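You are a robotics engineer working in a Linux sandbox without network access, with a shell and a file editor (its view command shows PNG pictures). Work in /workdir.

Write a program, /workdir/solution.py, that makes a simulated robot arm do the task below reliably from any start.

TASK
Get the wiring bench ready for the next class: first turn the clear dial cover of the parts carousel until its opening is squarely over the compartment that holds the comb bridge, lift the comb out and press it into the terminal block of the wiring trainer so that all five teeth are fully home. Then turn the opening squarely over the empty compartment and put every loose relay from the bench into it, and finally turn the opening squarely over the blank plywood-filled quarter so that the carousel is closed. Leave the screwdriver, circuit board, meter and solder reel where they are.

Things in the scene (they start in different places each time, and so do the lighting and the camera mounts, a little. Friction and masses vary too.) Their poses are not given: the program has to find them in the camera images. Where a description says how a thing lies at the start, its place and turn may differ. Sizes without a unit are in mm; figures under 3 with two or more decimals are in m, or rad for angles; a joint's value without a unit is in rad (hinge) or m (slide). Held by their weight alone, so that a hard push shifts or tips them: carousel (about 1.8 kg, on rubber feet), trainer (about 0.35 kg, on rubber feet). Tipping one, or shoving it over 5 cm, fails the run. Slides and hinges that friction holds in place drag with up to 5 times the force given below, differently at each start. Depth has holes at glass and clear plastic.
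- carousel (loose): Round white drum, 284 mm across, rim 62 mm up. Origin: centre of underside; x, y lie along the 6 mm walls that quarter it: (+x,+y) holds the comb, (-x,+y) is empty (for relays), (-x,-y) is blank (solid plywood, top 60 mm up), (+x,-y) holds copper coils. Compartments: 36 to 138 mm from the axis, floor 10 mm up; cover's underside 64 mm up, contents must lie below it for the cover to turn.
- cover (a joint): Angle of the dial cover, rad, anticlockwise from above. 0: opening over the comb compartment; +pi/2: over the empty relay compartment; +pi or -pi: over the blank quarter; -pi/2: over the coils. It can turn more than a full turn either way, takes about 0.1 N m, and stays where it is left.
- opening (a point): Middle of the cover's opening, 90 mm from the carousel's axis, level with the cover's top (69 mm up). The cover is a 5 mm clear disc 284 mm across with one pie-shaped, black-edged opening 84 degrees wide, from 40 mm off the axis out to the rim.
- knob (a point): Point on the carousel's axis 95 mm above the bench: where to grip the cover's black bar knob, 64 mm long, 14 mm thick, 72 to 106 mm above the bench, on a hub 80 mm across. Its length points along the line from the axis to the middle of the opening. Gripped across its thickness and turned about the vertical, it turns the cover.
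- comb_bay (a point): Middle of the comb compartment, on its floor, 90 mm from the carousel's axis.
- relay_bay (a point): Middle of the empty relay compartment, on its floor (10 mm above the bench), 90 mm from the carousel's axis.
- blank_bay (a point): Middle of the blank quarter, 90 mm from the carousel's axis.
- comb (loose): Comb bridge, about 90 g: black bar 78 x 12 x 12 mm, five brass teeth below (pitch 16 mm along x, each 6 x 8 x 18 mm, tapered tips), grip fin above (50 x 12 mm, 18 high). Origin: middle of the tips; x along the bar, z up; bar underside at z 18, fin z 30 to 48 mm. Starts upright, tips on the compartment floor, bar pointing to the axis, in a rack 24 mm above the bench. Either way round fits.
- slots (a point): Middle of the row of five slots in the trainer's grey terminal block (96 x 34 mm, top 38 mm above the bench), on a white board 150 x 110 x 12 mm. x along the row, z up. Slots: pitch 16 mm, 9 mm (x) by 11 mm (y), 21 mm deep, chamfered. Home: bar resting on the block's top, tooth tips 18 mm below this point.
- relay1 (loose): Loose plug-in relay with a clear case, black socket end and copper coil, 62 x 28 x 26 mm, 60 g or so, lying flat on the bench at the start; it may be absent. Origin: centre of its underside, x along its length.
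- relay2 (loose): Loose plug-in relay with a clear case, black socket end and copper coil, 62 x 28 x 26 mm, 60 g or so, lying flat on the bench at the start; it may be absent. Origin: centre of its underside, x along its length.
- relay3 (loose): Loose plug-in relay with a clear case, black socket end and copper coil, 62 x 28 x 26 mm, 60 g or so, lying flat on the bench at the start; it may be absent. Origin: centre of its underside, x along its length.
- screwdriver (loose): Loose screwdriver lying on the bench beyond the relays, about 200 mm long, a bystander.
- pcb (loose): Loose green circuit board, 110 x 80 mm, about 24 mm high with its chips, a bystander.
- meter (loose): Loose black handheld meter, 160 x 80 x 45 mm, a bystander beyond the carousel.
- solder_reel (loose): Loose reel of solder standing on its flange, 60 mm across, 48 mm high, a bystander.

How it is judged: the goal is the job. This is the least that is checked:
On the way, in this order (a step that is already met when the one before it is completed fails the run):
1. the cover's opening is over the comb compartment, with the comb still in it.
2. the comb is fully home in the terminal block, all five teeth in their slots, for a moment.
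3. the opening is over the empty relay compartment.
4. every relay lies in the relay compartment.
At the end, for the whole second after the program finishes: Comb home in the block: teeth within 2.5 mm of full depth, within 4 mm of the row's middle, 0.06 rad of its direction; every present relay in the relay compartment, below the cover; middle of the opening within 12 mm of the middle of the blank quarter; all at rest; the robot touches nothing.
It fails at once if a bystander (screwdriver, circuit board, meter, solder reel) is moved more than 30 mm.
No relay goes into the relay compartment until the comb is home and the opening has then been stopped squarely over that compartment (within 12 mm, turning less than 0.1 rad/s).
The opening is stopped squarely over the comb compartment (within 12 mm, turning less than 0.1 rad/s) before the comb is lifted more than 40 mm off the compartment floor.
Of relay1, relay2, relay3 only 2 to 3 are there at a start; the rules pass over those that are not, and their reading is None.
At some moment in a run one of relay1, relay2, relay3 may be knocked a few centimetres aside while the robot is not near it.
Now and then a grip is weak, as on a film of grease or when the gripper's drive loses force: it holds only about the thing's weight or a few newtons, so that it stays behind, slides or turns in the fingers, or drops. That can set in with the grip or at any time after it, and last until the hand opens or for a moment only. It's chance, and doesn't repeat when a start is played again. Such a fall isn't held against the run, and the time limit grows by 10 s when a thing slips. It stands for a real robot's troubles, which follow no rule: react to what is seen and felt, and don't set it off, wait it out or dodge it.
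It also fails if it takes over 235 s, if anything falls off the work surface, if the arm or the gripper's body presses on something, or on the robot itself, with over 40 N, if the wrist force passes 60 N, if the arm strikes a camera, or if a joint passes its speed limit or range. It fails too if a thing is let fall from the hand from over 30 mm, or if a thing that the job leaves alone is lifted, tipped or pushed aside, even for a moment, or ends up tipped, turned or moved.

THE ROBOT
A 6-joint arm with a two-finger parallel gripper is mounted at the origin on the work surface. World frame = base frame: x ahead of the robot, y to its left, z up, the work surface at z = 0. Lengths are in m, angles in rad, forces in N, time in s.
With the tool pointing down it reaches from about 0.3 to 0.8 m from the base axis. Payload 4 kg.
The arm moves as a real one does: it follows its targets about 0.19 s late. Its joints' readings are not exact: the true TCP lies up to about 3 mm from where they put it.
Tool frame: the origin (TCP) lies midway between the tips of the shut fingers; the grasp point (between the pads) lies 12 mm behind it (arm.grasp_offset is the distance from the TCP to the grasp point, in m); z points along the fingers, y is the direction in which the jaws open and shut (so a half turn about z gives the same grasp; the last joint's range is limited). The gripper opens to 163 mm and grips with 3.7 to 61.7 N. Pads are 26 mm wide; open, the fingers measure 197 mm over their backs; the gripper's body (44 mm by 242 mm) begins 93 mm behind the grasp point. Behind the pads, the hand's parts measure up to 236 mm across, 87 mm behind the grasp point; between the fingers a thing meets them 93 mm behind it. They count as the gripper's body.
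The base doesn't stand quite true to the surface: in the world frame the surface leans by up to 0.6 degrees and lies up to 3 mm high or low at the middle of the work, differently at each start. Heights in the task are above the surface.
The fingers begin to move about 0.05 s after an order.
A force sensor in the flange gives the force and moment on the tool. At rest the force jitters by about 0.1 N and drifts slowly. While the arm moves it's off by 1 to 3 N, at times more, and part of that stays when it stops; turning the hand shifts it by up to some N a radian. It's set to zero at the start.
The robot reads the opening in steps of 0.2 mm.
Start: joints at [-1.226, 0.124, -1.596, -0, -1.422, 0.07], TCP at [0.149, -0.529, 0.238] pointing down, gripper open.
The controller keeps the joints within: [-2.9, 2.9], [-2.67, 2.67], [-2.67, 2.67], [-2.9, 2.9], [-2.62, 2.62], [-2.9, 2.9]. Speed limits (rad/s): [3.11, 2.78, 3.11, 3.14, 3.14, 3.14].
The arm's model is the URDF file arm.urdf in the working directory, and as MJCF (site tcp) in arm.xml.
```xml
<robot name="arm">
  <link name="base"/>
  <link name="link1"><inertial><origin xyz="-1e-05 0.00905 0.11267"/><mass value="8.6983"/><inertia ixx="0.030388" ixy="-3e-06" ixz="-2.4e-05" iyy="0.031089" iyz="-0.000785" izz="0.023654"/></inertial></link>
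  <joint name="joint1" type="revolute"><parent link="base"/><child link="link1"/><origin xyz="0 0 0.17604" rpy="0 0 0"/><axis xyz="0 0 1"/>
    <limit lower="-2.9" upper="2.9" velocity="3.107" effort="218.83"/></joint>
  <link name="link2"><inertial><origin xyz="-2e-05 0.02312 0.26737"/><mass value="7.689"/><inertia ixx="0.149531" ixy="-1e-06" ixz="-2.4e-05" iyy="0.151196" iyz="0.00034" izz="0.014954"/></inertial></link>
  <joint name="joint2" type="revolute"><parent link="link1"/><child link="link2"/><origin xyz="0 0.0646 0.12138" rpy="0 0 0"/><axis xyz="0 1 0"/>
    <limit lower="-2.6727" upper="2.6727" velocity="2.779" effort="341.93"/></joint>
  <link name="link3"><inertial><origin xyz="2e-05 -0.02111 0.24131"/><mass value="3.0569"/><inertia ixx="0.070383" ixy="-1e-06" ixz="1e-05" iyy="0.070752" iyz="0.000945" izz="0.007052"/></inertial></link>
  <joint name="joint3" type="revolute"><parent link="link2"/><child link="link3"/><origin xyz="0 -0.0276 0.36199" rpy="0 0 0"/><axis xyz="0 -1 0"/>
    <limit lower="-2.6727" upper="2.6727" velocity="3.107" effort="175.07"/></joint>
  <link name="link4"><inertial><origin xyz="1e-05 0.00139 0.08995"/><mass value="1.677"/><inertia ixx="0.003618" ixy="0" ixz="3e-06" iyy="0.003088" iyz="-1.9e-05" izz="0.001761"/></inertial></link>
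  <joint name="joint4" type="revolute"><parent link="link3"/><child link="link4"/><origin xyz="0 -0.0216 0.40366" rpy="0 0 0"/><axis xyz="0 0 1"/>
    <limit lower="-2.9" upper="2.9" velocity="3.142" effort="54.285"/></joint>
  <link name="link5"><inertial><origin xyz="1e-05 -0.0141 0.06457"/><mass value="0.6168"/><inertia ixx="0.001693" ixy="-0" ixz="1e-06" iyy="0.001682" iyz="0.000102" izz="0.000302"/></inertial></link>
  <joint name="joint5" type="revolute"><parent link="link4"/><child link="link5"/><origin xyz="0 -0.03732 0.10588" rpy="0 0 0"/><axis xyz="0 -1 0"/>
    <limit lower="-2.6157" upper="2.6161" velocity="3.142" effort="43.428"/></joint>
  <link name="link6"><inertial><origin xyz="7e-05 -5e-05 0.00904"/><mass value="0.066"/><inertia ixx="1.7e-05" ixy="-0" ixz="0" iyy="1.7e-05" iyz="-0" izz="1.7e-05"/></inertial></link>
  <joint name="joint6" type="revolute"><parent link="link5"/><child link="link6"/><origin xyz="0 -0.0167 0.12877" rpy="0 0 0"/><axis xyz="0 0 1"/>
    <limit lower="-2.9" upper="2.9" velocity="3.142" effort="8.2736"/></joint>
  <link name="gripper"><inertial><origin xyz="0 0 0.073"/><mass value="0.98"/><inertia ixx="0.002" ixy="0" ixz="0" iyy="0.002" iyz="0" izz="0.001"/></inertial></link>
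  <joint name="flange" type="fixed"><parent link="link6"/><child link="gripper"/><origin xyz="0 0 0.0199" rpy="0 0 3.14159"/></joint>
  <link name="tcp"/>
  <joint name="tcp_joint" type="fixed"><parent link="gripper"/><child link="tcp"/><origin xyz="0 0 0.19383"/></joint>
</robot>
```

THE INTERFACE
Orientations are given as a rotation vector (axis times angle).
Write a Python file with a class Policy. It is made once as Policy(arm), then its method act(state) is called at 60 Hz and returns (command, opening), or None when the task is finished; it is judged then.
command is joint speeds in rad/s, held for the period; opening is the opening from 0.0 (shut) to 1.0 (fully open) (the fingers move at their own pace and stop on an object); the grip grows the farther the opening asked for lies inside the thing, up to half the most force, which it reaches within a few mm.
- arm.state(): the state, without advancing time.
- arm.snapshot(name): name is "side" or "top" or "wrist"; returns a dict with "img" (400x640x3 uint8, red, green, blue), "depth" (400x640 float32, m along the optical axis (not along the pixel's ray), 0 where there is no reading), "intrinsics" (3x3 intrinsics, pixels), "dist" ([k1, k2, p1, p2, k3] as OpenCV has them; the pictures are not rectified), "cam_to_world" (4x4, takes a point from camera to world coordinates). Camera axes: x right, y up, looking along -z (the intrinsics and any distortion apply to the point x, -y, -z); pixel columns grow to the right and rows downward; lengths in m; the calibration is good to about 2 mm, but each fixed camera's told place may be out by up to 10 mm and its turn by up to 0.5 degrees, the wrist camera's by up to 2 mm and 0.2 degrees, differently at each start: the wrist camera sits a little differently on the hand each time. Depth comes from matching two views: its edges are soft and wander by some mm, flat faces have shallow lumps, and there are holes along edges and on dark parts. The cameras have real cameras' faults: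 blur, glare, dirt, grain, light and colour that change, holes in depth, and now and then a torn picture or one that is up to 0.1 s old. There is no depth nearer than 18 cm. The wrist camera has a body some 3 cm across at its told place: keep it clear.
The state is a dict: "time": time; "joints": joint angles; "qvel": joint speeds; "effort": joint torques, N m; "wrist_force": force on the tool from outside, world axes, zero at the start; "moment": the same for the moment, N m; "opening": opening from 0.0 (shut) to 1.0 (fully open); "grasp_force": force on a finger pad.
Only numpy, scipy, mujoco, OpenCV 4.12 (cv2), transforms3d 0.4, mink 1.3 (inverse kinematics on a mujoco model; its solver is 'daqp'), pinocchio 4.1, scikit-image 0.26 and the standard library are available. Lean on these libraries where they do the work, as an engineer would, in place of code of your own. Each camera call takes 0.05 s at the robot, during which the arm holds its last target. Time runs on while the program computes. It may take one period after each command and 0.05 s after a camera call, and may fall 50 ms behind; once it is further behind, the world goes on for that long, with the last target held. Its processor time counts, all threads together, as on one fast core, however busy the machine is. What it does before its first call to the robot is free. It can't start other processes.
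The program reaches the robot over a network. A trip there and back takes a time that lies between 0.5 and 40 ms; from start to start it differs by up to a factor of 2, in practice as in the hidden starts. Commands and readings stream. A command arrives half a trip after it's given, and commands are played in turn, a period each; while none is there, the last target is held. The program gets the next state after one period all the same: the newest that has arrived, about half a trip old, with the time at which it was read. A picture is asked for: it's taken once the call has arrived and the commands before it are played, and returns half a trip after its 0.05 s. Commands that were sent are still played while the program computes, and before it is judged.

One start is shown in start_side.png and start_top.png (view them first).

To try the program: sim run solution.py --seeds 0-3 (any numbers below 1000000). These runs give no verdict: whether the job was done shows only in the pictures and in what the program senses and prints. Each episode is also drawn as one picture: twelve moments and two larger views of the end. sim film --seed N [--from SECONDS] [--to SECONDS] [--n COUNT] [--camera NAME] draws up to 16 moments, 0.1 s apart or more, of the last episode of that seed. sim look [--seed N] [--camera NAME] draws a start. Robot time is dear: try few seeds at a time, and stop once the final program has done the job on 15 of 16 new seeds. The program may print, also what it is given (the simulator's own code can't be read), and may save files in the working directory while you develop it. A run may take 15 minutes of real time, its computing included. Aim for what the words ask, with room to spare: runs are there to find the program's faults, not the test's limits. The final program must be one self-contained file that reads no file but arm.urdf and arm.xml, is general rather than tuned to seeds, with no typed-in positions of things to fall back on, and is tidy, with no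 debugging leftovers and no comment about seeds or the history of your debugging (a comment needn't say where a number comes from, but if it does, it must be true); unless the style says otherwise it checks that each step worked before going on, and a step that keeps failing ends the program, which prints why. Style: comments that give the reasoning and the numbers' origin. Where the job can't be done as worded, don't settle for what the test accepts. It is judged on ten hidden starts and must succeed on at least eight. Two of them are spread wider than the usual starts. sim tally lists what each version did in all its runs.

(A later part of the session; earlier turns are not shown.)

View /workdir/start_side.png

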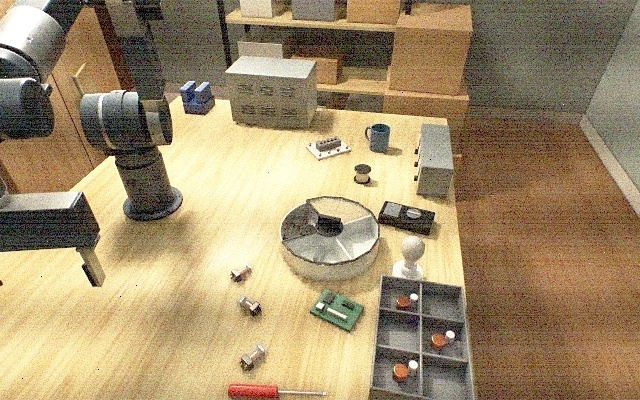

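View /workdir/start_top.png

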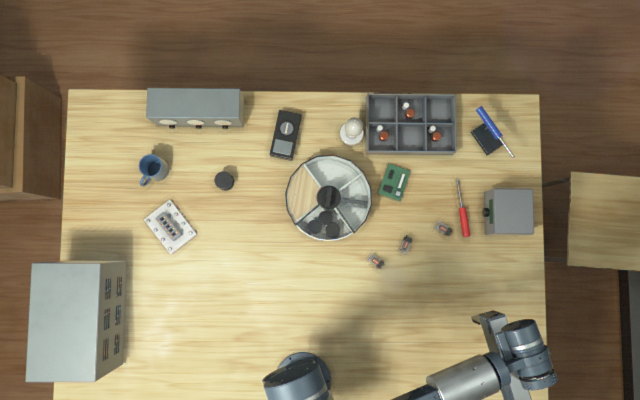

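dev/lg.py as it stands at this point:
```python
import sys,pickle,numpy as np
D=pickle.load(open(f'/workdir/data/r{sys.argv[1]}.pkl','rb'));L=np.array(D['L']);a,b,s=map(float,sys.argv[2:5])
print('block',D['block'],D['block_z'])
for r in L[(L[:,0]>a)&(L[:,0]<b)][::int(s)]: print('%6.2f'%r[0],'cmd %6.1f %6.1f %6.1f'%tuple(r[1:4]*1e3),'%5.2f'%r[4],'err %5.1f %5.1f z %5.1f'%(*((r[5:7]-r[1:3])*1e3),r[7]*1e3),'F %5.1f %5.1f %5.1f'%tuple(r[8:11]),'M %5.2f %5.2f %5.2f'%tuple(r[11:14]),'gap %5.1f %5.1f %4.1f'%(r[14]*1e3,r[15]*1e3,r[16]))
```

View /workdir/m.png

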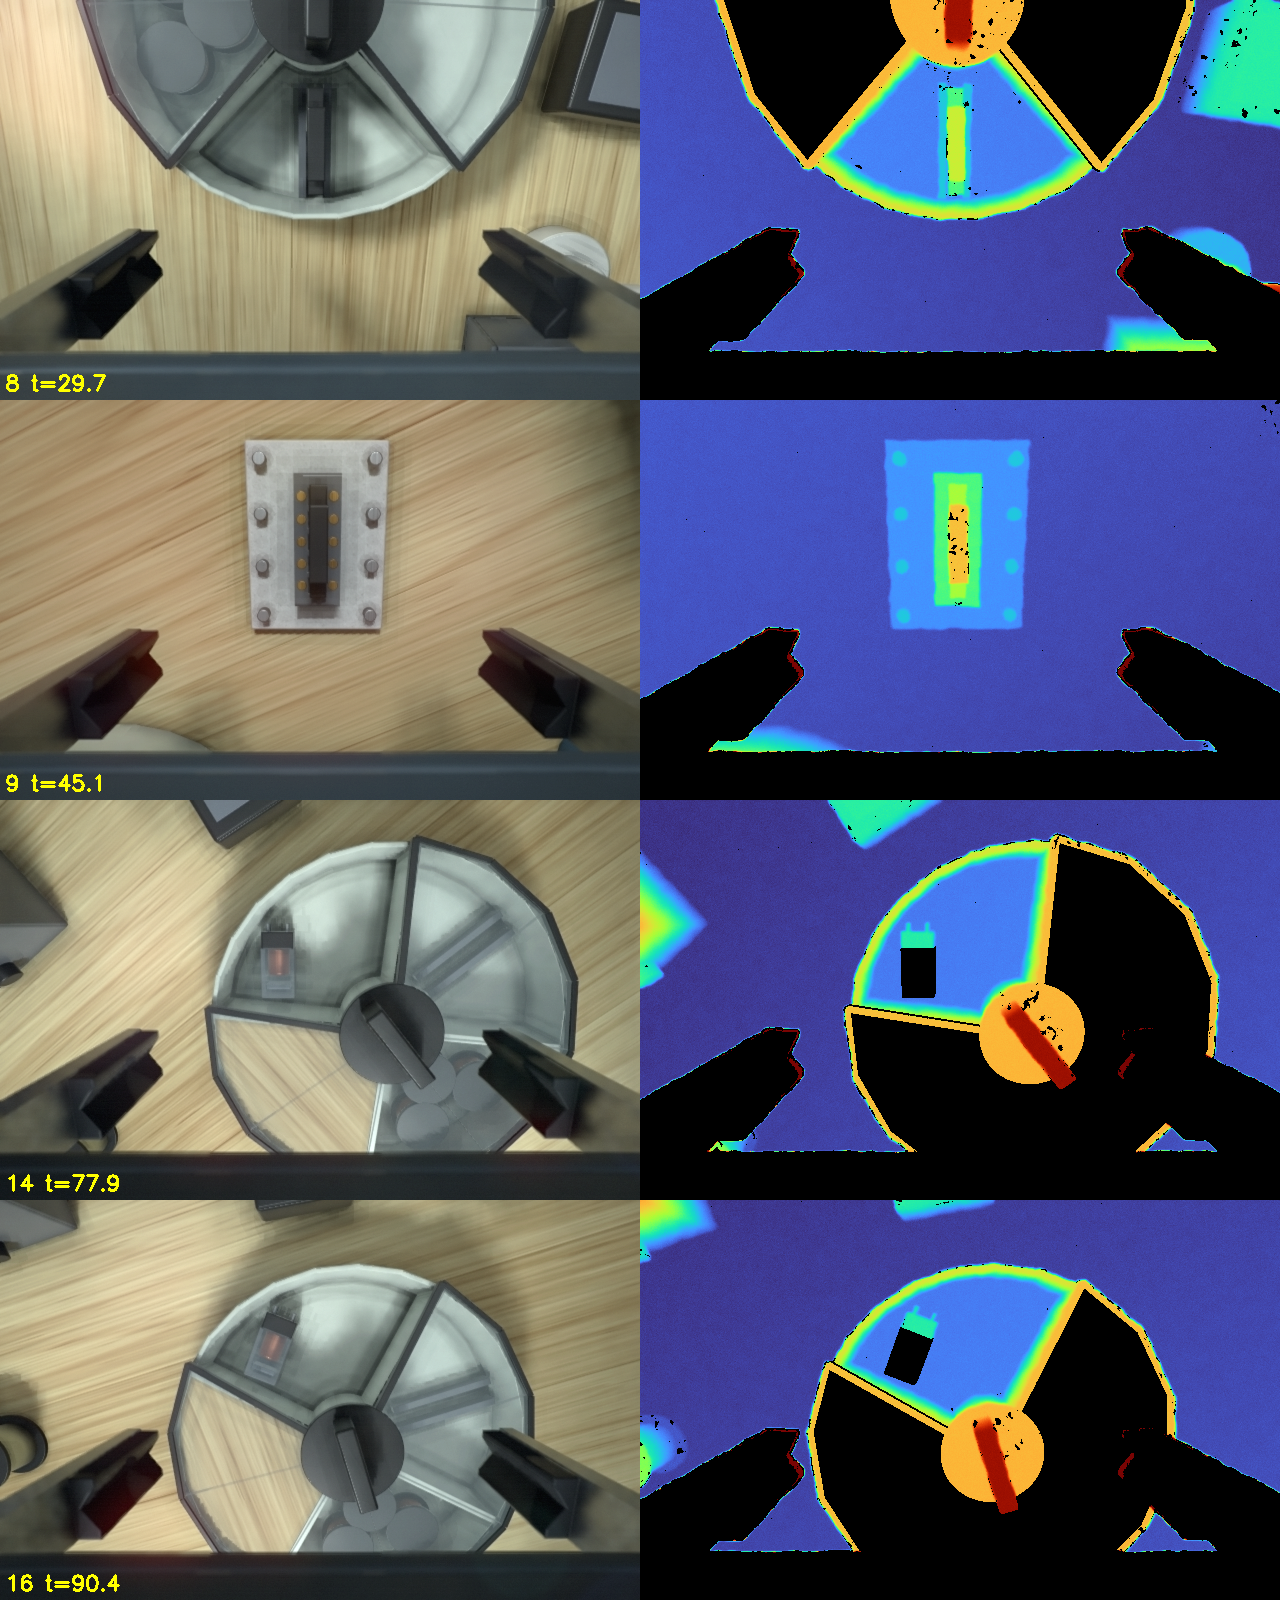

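```bash
cd /workdir; python dev/lg.py 0 41.6 41.95 1; python dev/lg.py 0 74.3 75 2;  python dev/lg.py 0 84.5 88 5
```

```text
block (array([0.4034244 , 0.33556005]), np.float64(2.70774558525282), np.float64(0.8393985033035278), 0.0) 0.0383615247780802
 41.61 cmd  403.1  334.7   44.8  2.71 err   0.2   1.0 z  47.8 F  -8.4   4.8   0.0 M  0.04  0.06  0.03 gap  11.9   0.0 30.8
 41.62 cmd  403.1  334.7   44.6  2.71 err   0.2   1.0 z  47.6 F  -8.3   4.6  -0.4 M  0.04  0.06  0.03 gap  11.9   0.0 30.9
 41.64 cmd  403.1  334.7   44.4  2.71 err   0.2   1.0 z  47.4 F  -8.6   4.9  -0.5 M  0.02  0.06  0.03 gap  11.9   0.0 30.8
 41.66 cmd  403.1  334.7   44.2  2.71 err   0.2   1.0 z  47.2 F  -8.6   5.1  -0.6 M  0.03  0.06  0.03 gap  11.9   0.0 30.9
 41.67 cmd  403.1  334.7   44.0  2.71 err   0.2   1.0 z  47.0 F  -8.6   4.8  -0.1 M  0.03  0.05  0.04 gap  11.9   0.0 30.8
 41.69 cmd  403.1  334.7   43.8  2.71 err   0.2   1.0 z  46.8 F  -8.8   4.3   3.8 M -0.04  0.14  0.04 gap  11.9   0.0 30.9
 41.71 cmd  403.1  334.7   43.6  2.71 err   0.3   1.0 z  46.7 F  -8.6   3.5   8.6 M -0.16  0.32  0.07 gap  11.9   0.0 30.8
 41.73 cmd  403.1  334.7   43.4  2.71 err   0.3   1.0 z  46.6 F  -8.6   2.6  13.1 M -0.29  0.42  0.08 gap  11.9   0.0 30.8
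 41.74 cmd  403.1  334.7   43.2  2.71 err   0.3   1.1 z  46.6 F  -8.6   2.4  16.2 M -0.24  0.48  0.06 gap  11.9   0.0 30.8
 41.76 cmd  403.1  334.7   46.5  2.71 err   0.3   1.1 z  46.5 F  -9.0   2.1  18.9 M -0.30  0.58  0.06 gap  11.9   0.0 30.9
 41.77 cmd  403.1  334.7   46.5  2.71 err   0.4   1.1 z  46.5 F  -9.6   2.2  21.5 M -0.37  0.76  0.04 gap  11.9   0.0 30.8
 41.79 cmd  403.1  334.7   46.5  2.71 err   0.4   1.1 z  46.5 F -10.5   1.6  23.6 M -0.44  0.89  0.05 gap  11.9   0.0 30.8
 41.81 cmd  403.1  334.7   46.5  2.71 err   0.4   1.1 z  46.5 F -10.1   2.1  23.2 M -0.37  0.79  0.04 gap  11.9   0.0 30.8
 41.83 cmd  403.1  334.7   46.5  2.71 err   0.4   1.1 z  46.5 F -10.0   1.7  22.7 M -0.38  0.80  0.04 gap  11.9   0.0 30.9
 41.84 cmd  403.1  334.7   46.5  2.71 err   0.4   1.1 z  46.5 F  -9.9   1.8  22.8 M -0.38  0.80  0.04 gap  11.9   0.0 30.8
 41.86 cmd  403.1  334.7   46.5  2.71 err   0.4   1.1 z  46.5 F -10.1   1.7  22.7 M -0.39  0.81  0.03 gap  11.9   0.0 30.8
 41.88 cmd  403.1  334.7   46.5  2.71 err   0.4   1.1 z  46.5 F  -9.6   1.8  23.0 M -0.37  0.80  0.05 gap  11.9   0.0 30.8
 41.89 cmd  403.1  334.7   46.5  2.71 err   0.4   1.1 z  46.5 F -10.2   1.7  23.1 M -0.38  0.81  0.04 gap  11.9   0.0 30.8
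 41.91 cmd  403.1  334.7   46.5  2.71 err   0.4   1.1 z  46.5 F -10.2   1.6  23.0 M -0.38  0.81  0.04 gap  11.9   0.0 30.9
 41.92 cmd  403.1  334.7   46.5  2.71 err   0.4   1.1 z  46.5 F -10.1   1.6  23.0 M -0.38  0.81  0.04 gap  11.9   0.0 30.8
 41.94 cmd  403.1  334.7   46.5  2.71 err   0.4   1.1 z  46.5 F -10.1   2.1  22.7 M -0.37  0.80  0.04 gap  11.9   0.0 30.8
block (array([0.4034244 , 0.33556005]), np.float64(2.70774558525282), np.float64(0.8393985033035278), 0.0) 0.0383615247780802
 74.31 cmd  698.9   81.3   19.8 -0.68 err   0.6   0.0 z  21.3 F   2.0   2.7   0.1 M  0.01 -0.02  0.05 gap  27.8   0.0 30.8
 74.34 cmd  698.9   81.3   19.8 -0.68 err   0.5  -0.0 z  20.9 F   1.6   3.1  -0.4 M  0.02 -0.01  0.06 gap  27.8   0.0 30.8
 74.38 cmd  698.9   81.3   19.8 -0.68 err   0.5  -0.0 z  20.8 F   2.0   2.9   0.2 M  0.01 -0.00  0.05 gap  27.8   0.0 30.8
 74.41 cmd  698.9   81.3   19.8 -0.68 err   0.5  -0.0 z  20.7 F   2.1   3.1   0.1 M  0.01 -0.01  0.05 gap  27.8   0.0 30.8
 74.44 cmd  698.9   81.3   19.8 -0.68 err   0.6   0.0 z  20.7 F   2.4   2.8   0.0 M  0.01 -0.02  0.06 gap  27.8   0.0 30.8
 74.47 cmd  698.9   81.3   19.6 -0.68 err   0.6   0.0 z  20.7 F   2.0   3.0  -0.1 M  0.01 -0.01  0.07 gap  27.8   0.0 30.8
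 74.51 cmd  698.9   81.3   19.2 -0.68 err   0.7   0.0 z  20.7 F   2.2   2.8  -0.0 M  0.01 -0.02  0.05 gap  27.8   0.0 30.8
 74.54 cmd  698.8   81.3   18.8 -0.68 err   0.8   0.0 z  20.7 F   1.9   3.0  -0.2 M  0.01 -0.00  0.06 gap  27.8   0.0 30.8
 74.58 cmd  698.8   81.3   18.4 -0.68 err   0.9   0.0 z  20.7 F   1.8   2.8  -0.1 M  0.01 -0.01  0.06 gap  27.8   0.0 30.8
 74.61 cmd  698.7   81.3   18.0 -0.68 err   1.0   0.1 z  20.7 F   2.0   2.8   0.1 M  0.01 -0.01  0.05 gap  27.8   0.0 30.8
 74.64 cmd  698.7   81.3   17.6 -0.68 err   1.2   0.1 z  20.6 F   1.9   2.9  -0.5 M  0.01 -0.00  0.05 gap  27.8   0.0 30.8
 74.67 cmd  698.6   81.3   17.2 -0.68 err   1.3   0.1 z  20.4 F   2.1   2.6  -0.0 M  0.01 -0.02  0.06 gap  27.8   0.0 30.8
 74.71 cmd  698.5   81.3   16.8 -0.68 err   1.4   0.1 z  20.2 F   1.9   2.5   0.5 M  0.01 -0.01  0.04 gap  27.8   0.0 30.8
 74.74 cmd  698.5   81.3   16.4 -0.68 err   1.4   0.1 z  19.8 F   1.9   2.9   0.2 M -0.00 -0.01  0.05 gap  27.8   0.0 30.8
 74.78 cmd  698.4   81.3   16.0 -0.68 err   1.4   0.1 z  19.4 F   2.0   3.1   0.2 M  0.00 -0.01  0.06 gap  27.8   0.0 30.8
 74.81 cmd  698.3   81.3   15.6 -0.68 err   1.3   0.1 z  18.9 F   1.7   2.7   0.3 M -0.01 -0.01  0.07 gap  27.8   0.0 30.8
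 74.84 cmd  698.3   81.3   15.2 -0.68 err   1.2   0.1 z  18.4 F   2.0   3.1   0.2 M  0.01 -0.02  0.05 gap  27.8   0.0 30.8
 74.88 cmd  698.3   81.3   17.9 -0.68 err   1.1   0.0 z  17.9 F   1.4   4.2   5.1 M  0.09  0.06  0.06 gap  27.8   0.0 30.8
 74.91 cmd  698.3   81.3   17.9 -0.68 err   1.1   0.1 z  17.8 F   0.2   3.5  13.9 M -0.16  0.31  0.03 gap  27.8  31.8 30.8
 74.94 cmd  698.3   81.3   17.9 -0.68 err   1.1   0.1 z  17.8 F   0.6   2.1  13.7 M -0.41  0.30  0.02 gap  27.8  31.8 30.8
 74.97 cmd  698.3   81.3   17.9 -0.68 err   0.9   0.1 z  17.5 F   1.5   3.5  -0.7 M -0.00  0.04  0.05 gap  29.5  31.8  0.0
block (array([0.4034244 , 0.33556005]), np.float64(2.70774558525282), np.float64(0.8393985033035278), 0.0) 0.0383615247780802
 84.51 cmd  362.4 -411.4   29.2 -0.31 err   1.4  -1.2 z  36.7 F   2.2   5.3   0.1 M  0.02 -0.02  0.08 gap  40.1  40.0  0.0
 84.59 cmd  362.3 -411.3   26.2 -0.31 err   1.1  -0.9 z  33.7 F   2.1   4.8   0.9 M  0.02 -0.02  0.08 gap  40.1  40.0  0.0
 84.67 cmd  362.3 -411.3   23.3 -0.31 err   0.8  -0.6 z  30.5 F   2.2   5.5   0.6 M  0.02 -0.01  0.09 gap  40.1  40.0  0.0
 84.76 cmd  362.3 -411.3   20.4 -0.31 err   0.7  -0.4 z  27.5 F   1.8   5.3   0.8 M  0.02 -0.02  0.09 gap  40.1  40.0  0.0
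 84.84 cmd  362.3 -411.3   17.5 -0.31 err   0.7  -0.4 z  24.7 F   2.3   5.0   0.2 M  0.03 -0.01  0.09 gap  40.1  40.0  0.0
 84.92 cmd  362.3 -411.4   14.6 -0.31 err   0.7  -0.4 z  21.9 F   2.2   4.7   0.5 M  0.03 -0.03  0.09 gap  40.1  40.0  0.0
 85.01 cmd  362.2 -411.4   11.7 -0.31 err   0.8  -0.4 z  19.0 F   2.1   4.8   0.6 M  0.01 -0.03  0.09 gap  40.1  40.0  0.0
 85.09 cmd  362.2 -411.4    9.9 -0.31 err   0.8  -0.4 z  16.1 F   2.0   4.9   0.8 M  0.03 -0.02  0.08 gap  40.1  40.0  0.0
 85.17 cmd  362.2 -411.4    9.9 -0.31 err   0.7  -0.3 z  13.3 F   1.7   5.2  -0.0 M  0.02 -0.03  0.10 gap  40.1  40.0  0.0
 85.26 cmd  362.2 -411.4    9.9 -0.31 err   0.5  -0.1 z  11.4 F   1.7   4.8   0.4 M  0.02 -0.01  0.08 gap  40.1  40.0  0.0
 85.34 cmd  362.3 -411.5    9.9 -0.31 err   0.5  -0.1 z  10.7 F   2.0   4.8   0.5 M  0.03 -0.02  0.10 gap  40.1  40.0  0.0
 85.42 cmd  362.3 -411.5    9.9 -0.31 err   0.7  -0.2 z  10.7 F   1.9   5.0   0.6 M  0.02 -0.01  0.09 gap  40.1   0.0  0.0
 85.51 cmd  362.3 -411.5    9.9 -0.31 err   0.7  -0.3 z  10.7 F   2.0   4.8   0.8 M  0.01 -0.02  0.08 gap  37.7   0.0  0.0
 85.59 cmd  362.3 -411.5    9.9 -0.31 err   0.7  -0.3 z  10.7 F   2.5   4.7   0.5 M -0.01 -0.04  0.08 gap  27.8   0.0 30.8
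 85.67 cmd  362.3 -411.5   10.0 -0.31 err   0.7  -0.4 z  10.7 F   1.7   4.7   0.3 M  0.01 -0.01  0.09 gap  27.8   0.0 30.8
 85.76 cmd  362.3 -411.5   13.7 -0.31 err   0.7  -0.4 z  10.7 F   1.4   4.7   1.3 M -0.01  0.02  0.09 gap  27.8   0.0 30.8
 85.84 cmd  362.3 -411.5   21.9 -0.31 err   0.7  -0.4 z  10.7 F   1.8   4.8   0.8 M -0.02 -0.02  0.08 gap  28.0   0.0  2.2
 85.92 cmd  362.3 -411.5   33.8 -0.31 err  -0.3   0.6 z  12.0 F   2.0   5.2  -0.1 M -0.00 -0.02  0.09 gap  28.0   0.0  1.6
 86.01 cmd  362.3 -411.5   48.3 -0.31 err  -1.9   2.2 z  17.7 F   2.1   3.9  -2.0 M  0.02  0.01  0.08 gap  28.0   0.0  1.6
 86.09 cmd  362.3 -411.5   64.6 -0.31 err  -1.7   1.9 z  29.3 F   2.3   5.1  -0.9 M  0.04  0.01  0.08 gap  23.5   0.0  0.0
 86.17 cmd  362.3 -411.5   81.7 -0.31 err  -0.2   0.5 z  44.9 F   1.8   4.5  -0.6 M  0.03 -0.01  0.08 gap   4.2   0.0  0.0
 86.26 cmd  362.3 -411.5   98.7 -0.31 err   0.7  -0.3 z  61.6 F   2.5   3.7  -0.2 M  0.02 -0.01  0.10 gap   0.7   0.0  0.0
 86.34 cmd  362.3 -411.5  114.7 -0.31 err   0.8  -0.5 z  78.2 F   3.5   4.0   0.8 M  0.02 -0.01  0.09 gap   0.5   0.0  0.0
 86.42 cmd  362.3 -411.5  128.8 -0.31 err   0.9  -0.5 z  94.8 F   2.2   3.5  -0.9 M  0.03 -0.02  0.08 gap   0.5   0.0  0.0
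 86.51 cmd  362.3 -411.5  139.9 -0.31 err   1.0  -0.7 z 110.8 F   3.3   5.1  -0.5 M  0.03  0.01  0.09 gap   0.5   0.0  0.0
 86.59 cmd  362.3 -411.5  147.3 -0.31 err   1.2  -0.8 z 125.3 F   2.4   4.4  -0.2 M  0.02 -0.00  0.08 gap   0.5   0.0  0.0
 86.67 cmd  362.3 -411.5  150.0 -0.31 err   1.3  -0.9 z 137.1 F   2.2   5.0  -0.6 M  0.03 -0.01  0.09 gap   0.5   0.0  0.0
 86.76 cmd  362.3 -411.5  150.0 -0.31 err   1.3  -1.0 z 145.0 F   2.3   4.5   0.0 M  0.03  0.01  0.08 gap   1.2  12.5  0.0
 86.84 cmd  362.3 -411.5  150.0 -0.31 err   1.2  -0.8 z 148.6 F   2.2   4.6  -0.2 M  0.03 -0.01  0.09 gap   9.7  12.5  0.0
 86.92 cmd  362.3 -411.5  150.0 -0.31 err   0.6  -0.3 z 149.2 F   1.9   4.8  -0.7 M  0.03  0.01  0.08 gap  12.1  12.5  0.0
 87.01 cmd  362.3 -411.5  150.0 -0.31 err   0.3   0.1 z 149.3 F   2.0   4.5  -0.5 M  0.03  0.01  0.08 gap  12.4  12.5  0.0
 87.09 cmd  362.3 -411.5  150.8 -0.31 err   0.2   0.1 z 149.5 F   1.8   4.5  -0.0 M  0.02 -0.01  0.08 gap  12.4  12.5  0.0
 87.17 cmd  362.3 -411.5  153.6 -0.31 err   0.3   0.0 z 149.9 F   2.0   4.1  -0.4 M  0.03 -0.02  0.09 gap  12.6  12.5  0.0
 87.26 cmd  362.3 -411.5  158.1 -0.31 err   0.2   0.1 z 151.0 F   2.2   4.7  -0.4 M  0.02 -0.01  0.08 gap  12.6  12.5  0.0
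 87.34 cmd  362.3 -411.5  163.4 -0.31 err   0.2   0.1 z 153.7 F   1.8   5.2  -0.8 M  0.03 -0.01  0.09 gap  12.6  12.5  0.0
 87.42 cmd  362.3 -411.5  169.2 -0.31 err   0.4  -0.0 z 157.9 F   3.0   5.3  -0.2 M  0.03 -0.00  0.08 gap  12.6  12.5  0.0
 87.51 cmd  362.3 -411.5  174.9 -0.31 err   0.6  -0.2 z 163.2 F   2.2   5.4   0.2 M  0.02 -0.01  0.09 gap  12.6  12.5  0.0
 87.59 cmd  362.3 -411.5  179.7 -0.31 err   0.7  -0.4 z 169.0 F   2.1   4.5  -0.4 M  0.03 -0.00  0.10 gap  12.6  12.5  0.0
 87.67 cmd  362.3 -411.5  183.3 -0.31 err   0.8  -0.5 z 174.5 F   1.3   4.8  -0.7 M  0.03 -0.00  0.09 gap  12.6  12.5  0.0
 87.76 cmd  362.3 -411.5  184.9 -0.31 err   0.9  -0.5 z 179.3 F   2.1   4.4   0.1 M  0.03 -0.00  0.08 gap  12.6  12.5  0.0
 87.84 cmd  363.4 -409.8  184.9 -0.31 err  -0.2  -2.3 z 182.8 F   2.0   5.1   0.4 M  0.02 -0.01  0.08 gap  12.6 163.0  0.0
 87.92 cmd  367.6 -403.0  184.5 -0.31 err  -4.5  -9.0 z 184.7 F   1.9   4.3   0.4 M  0.02 -0.02  0.09 gap  21.8 163.0  0.0
```

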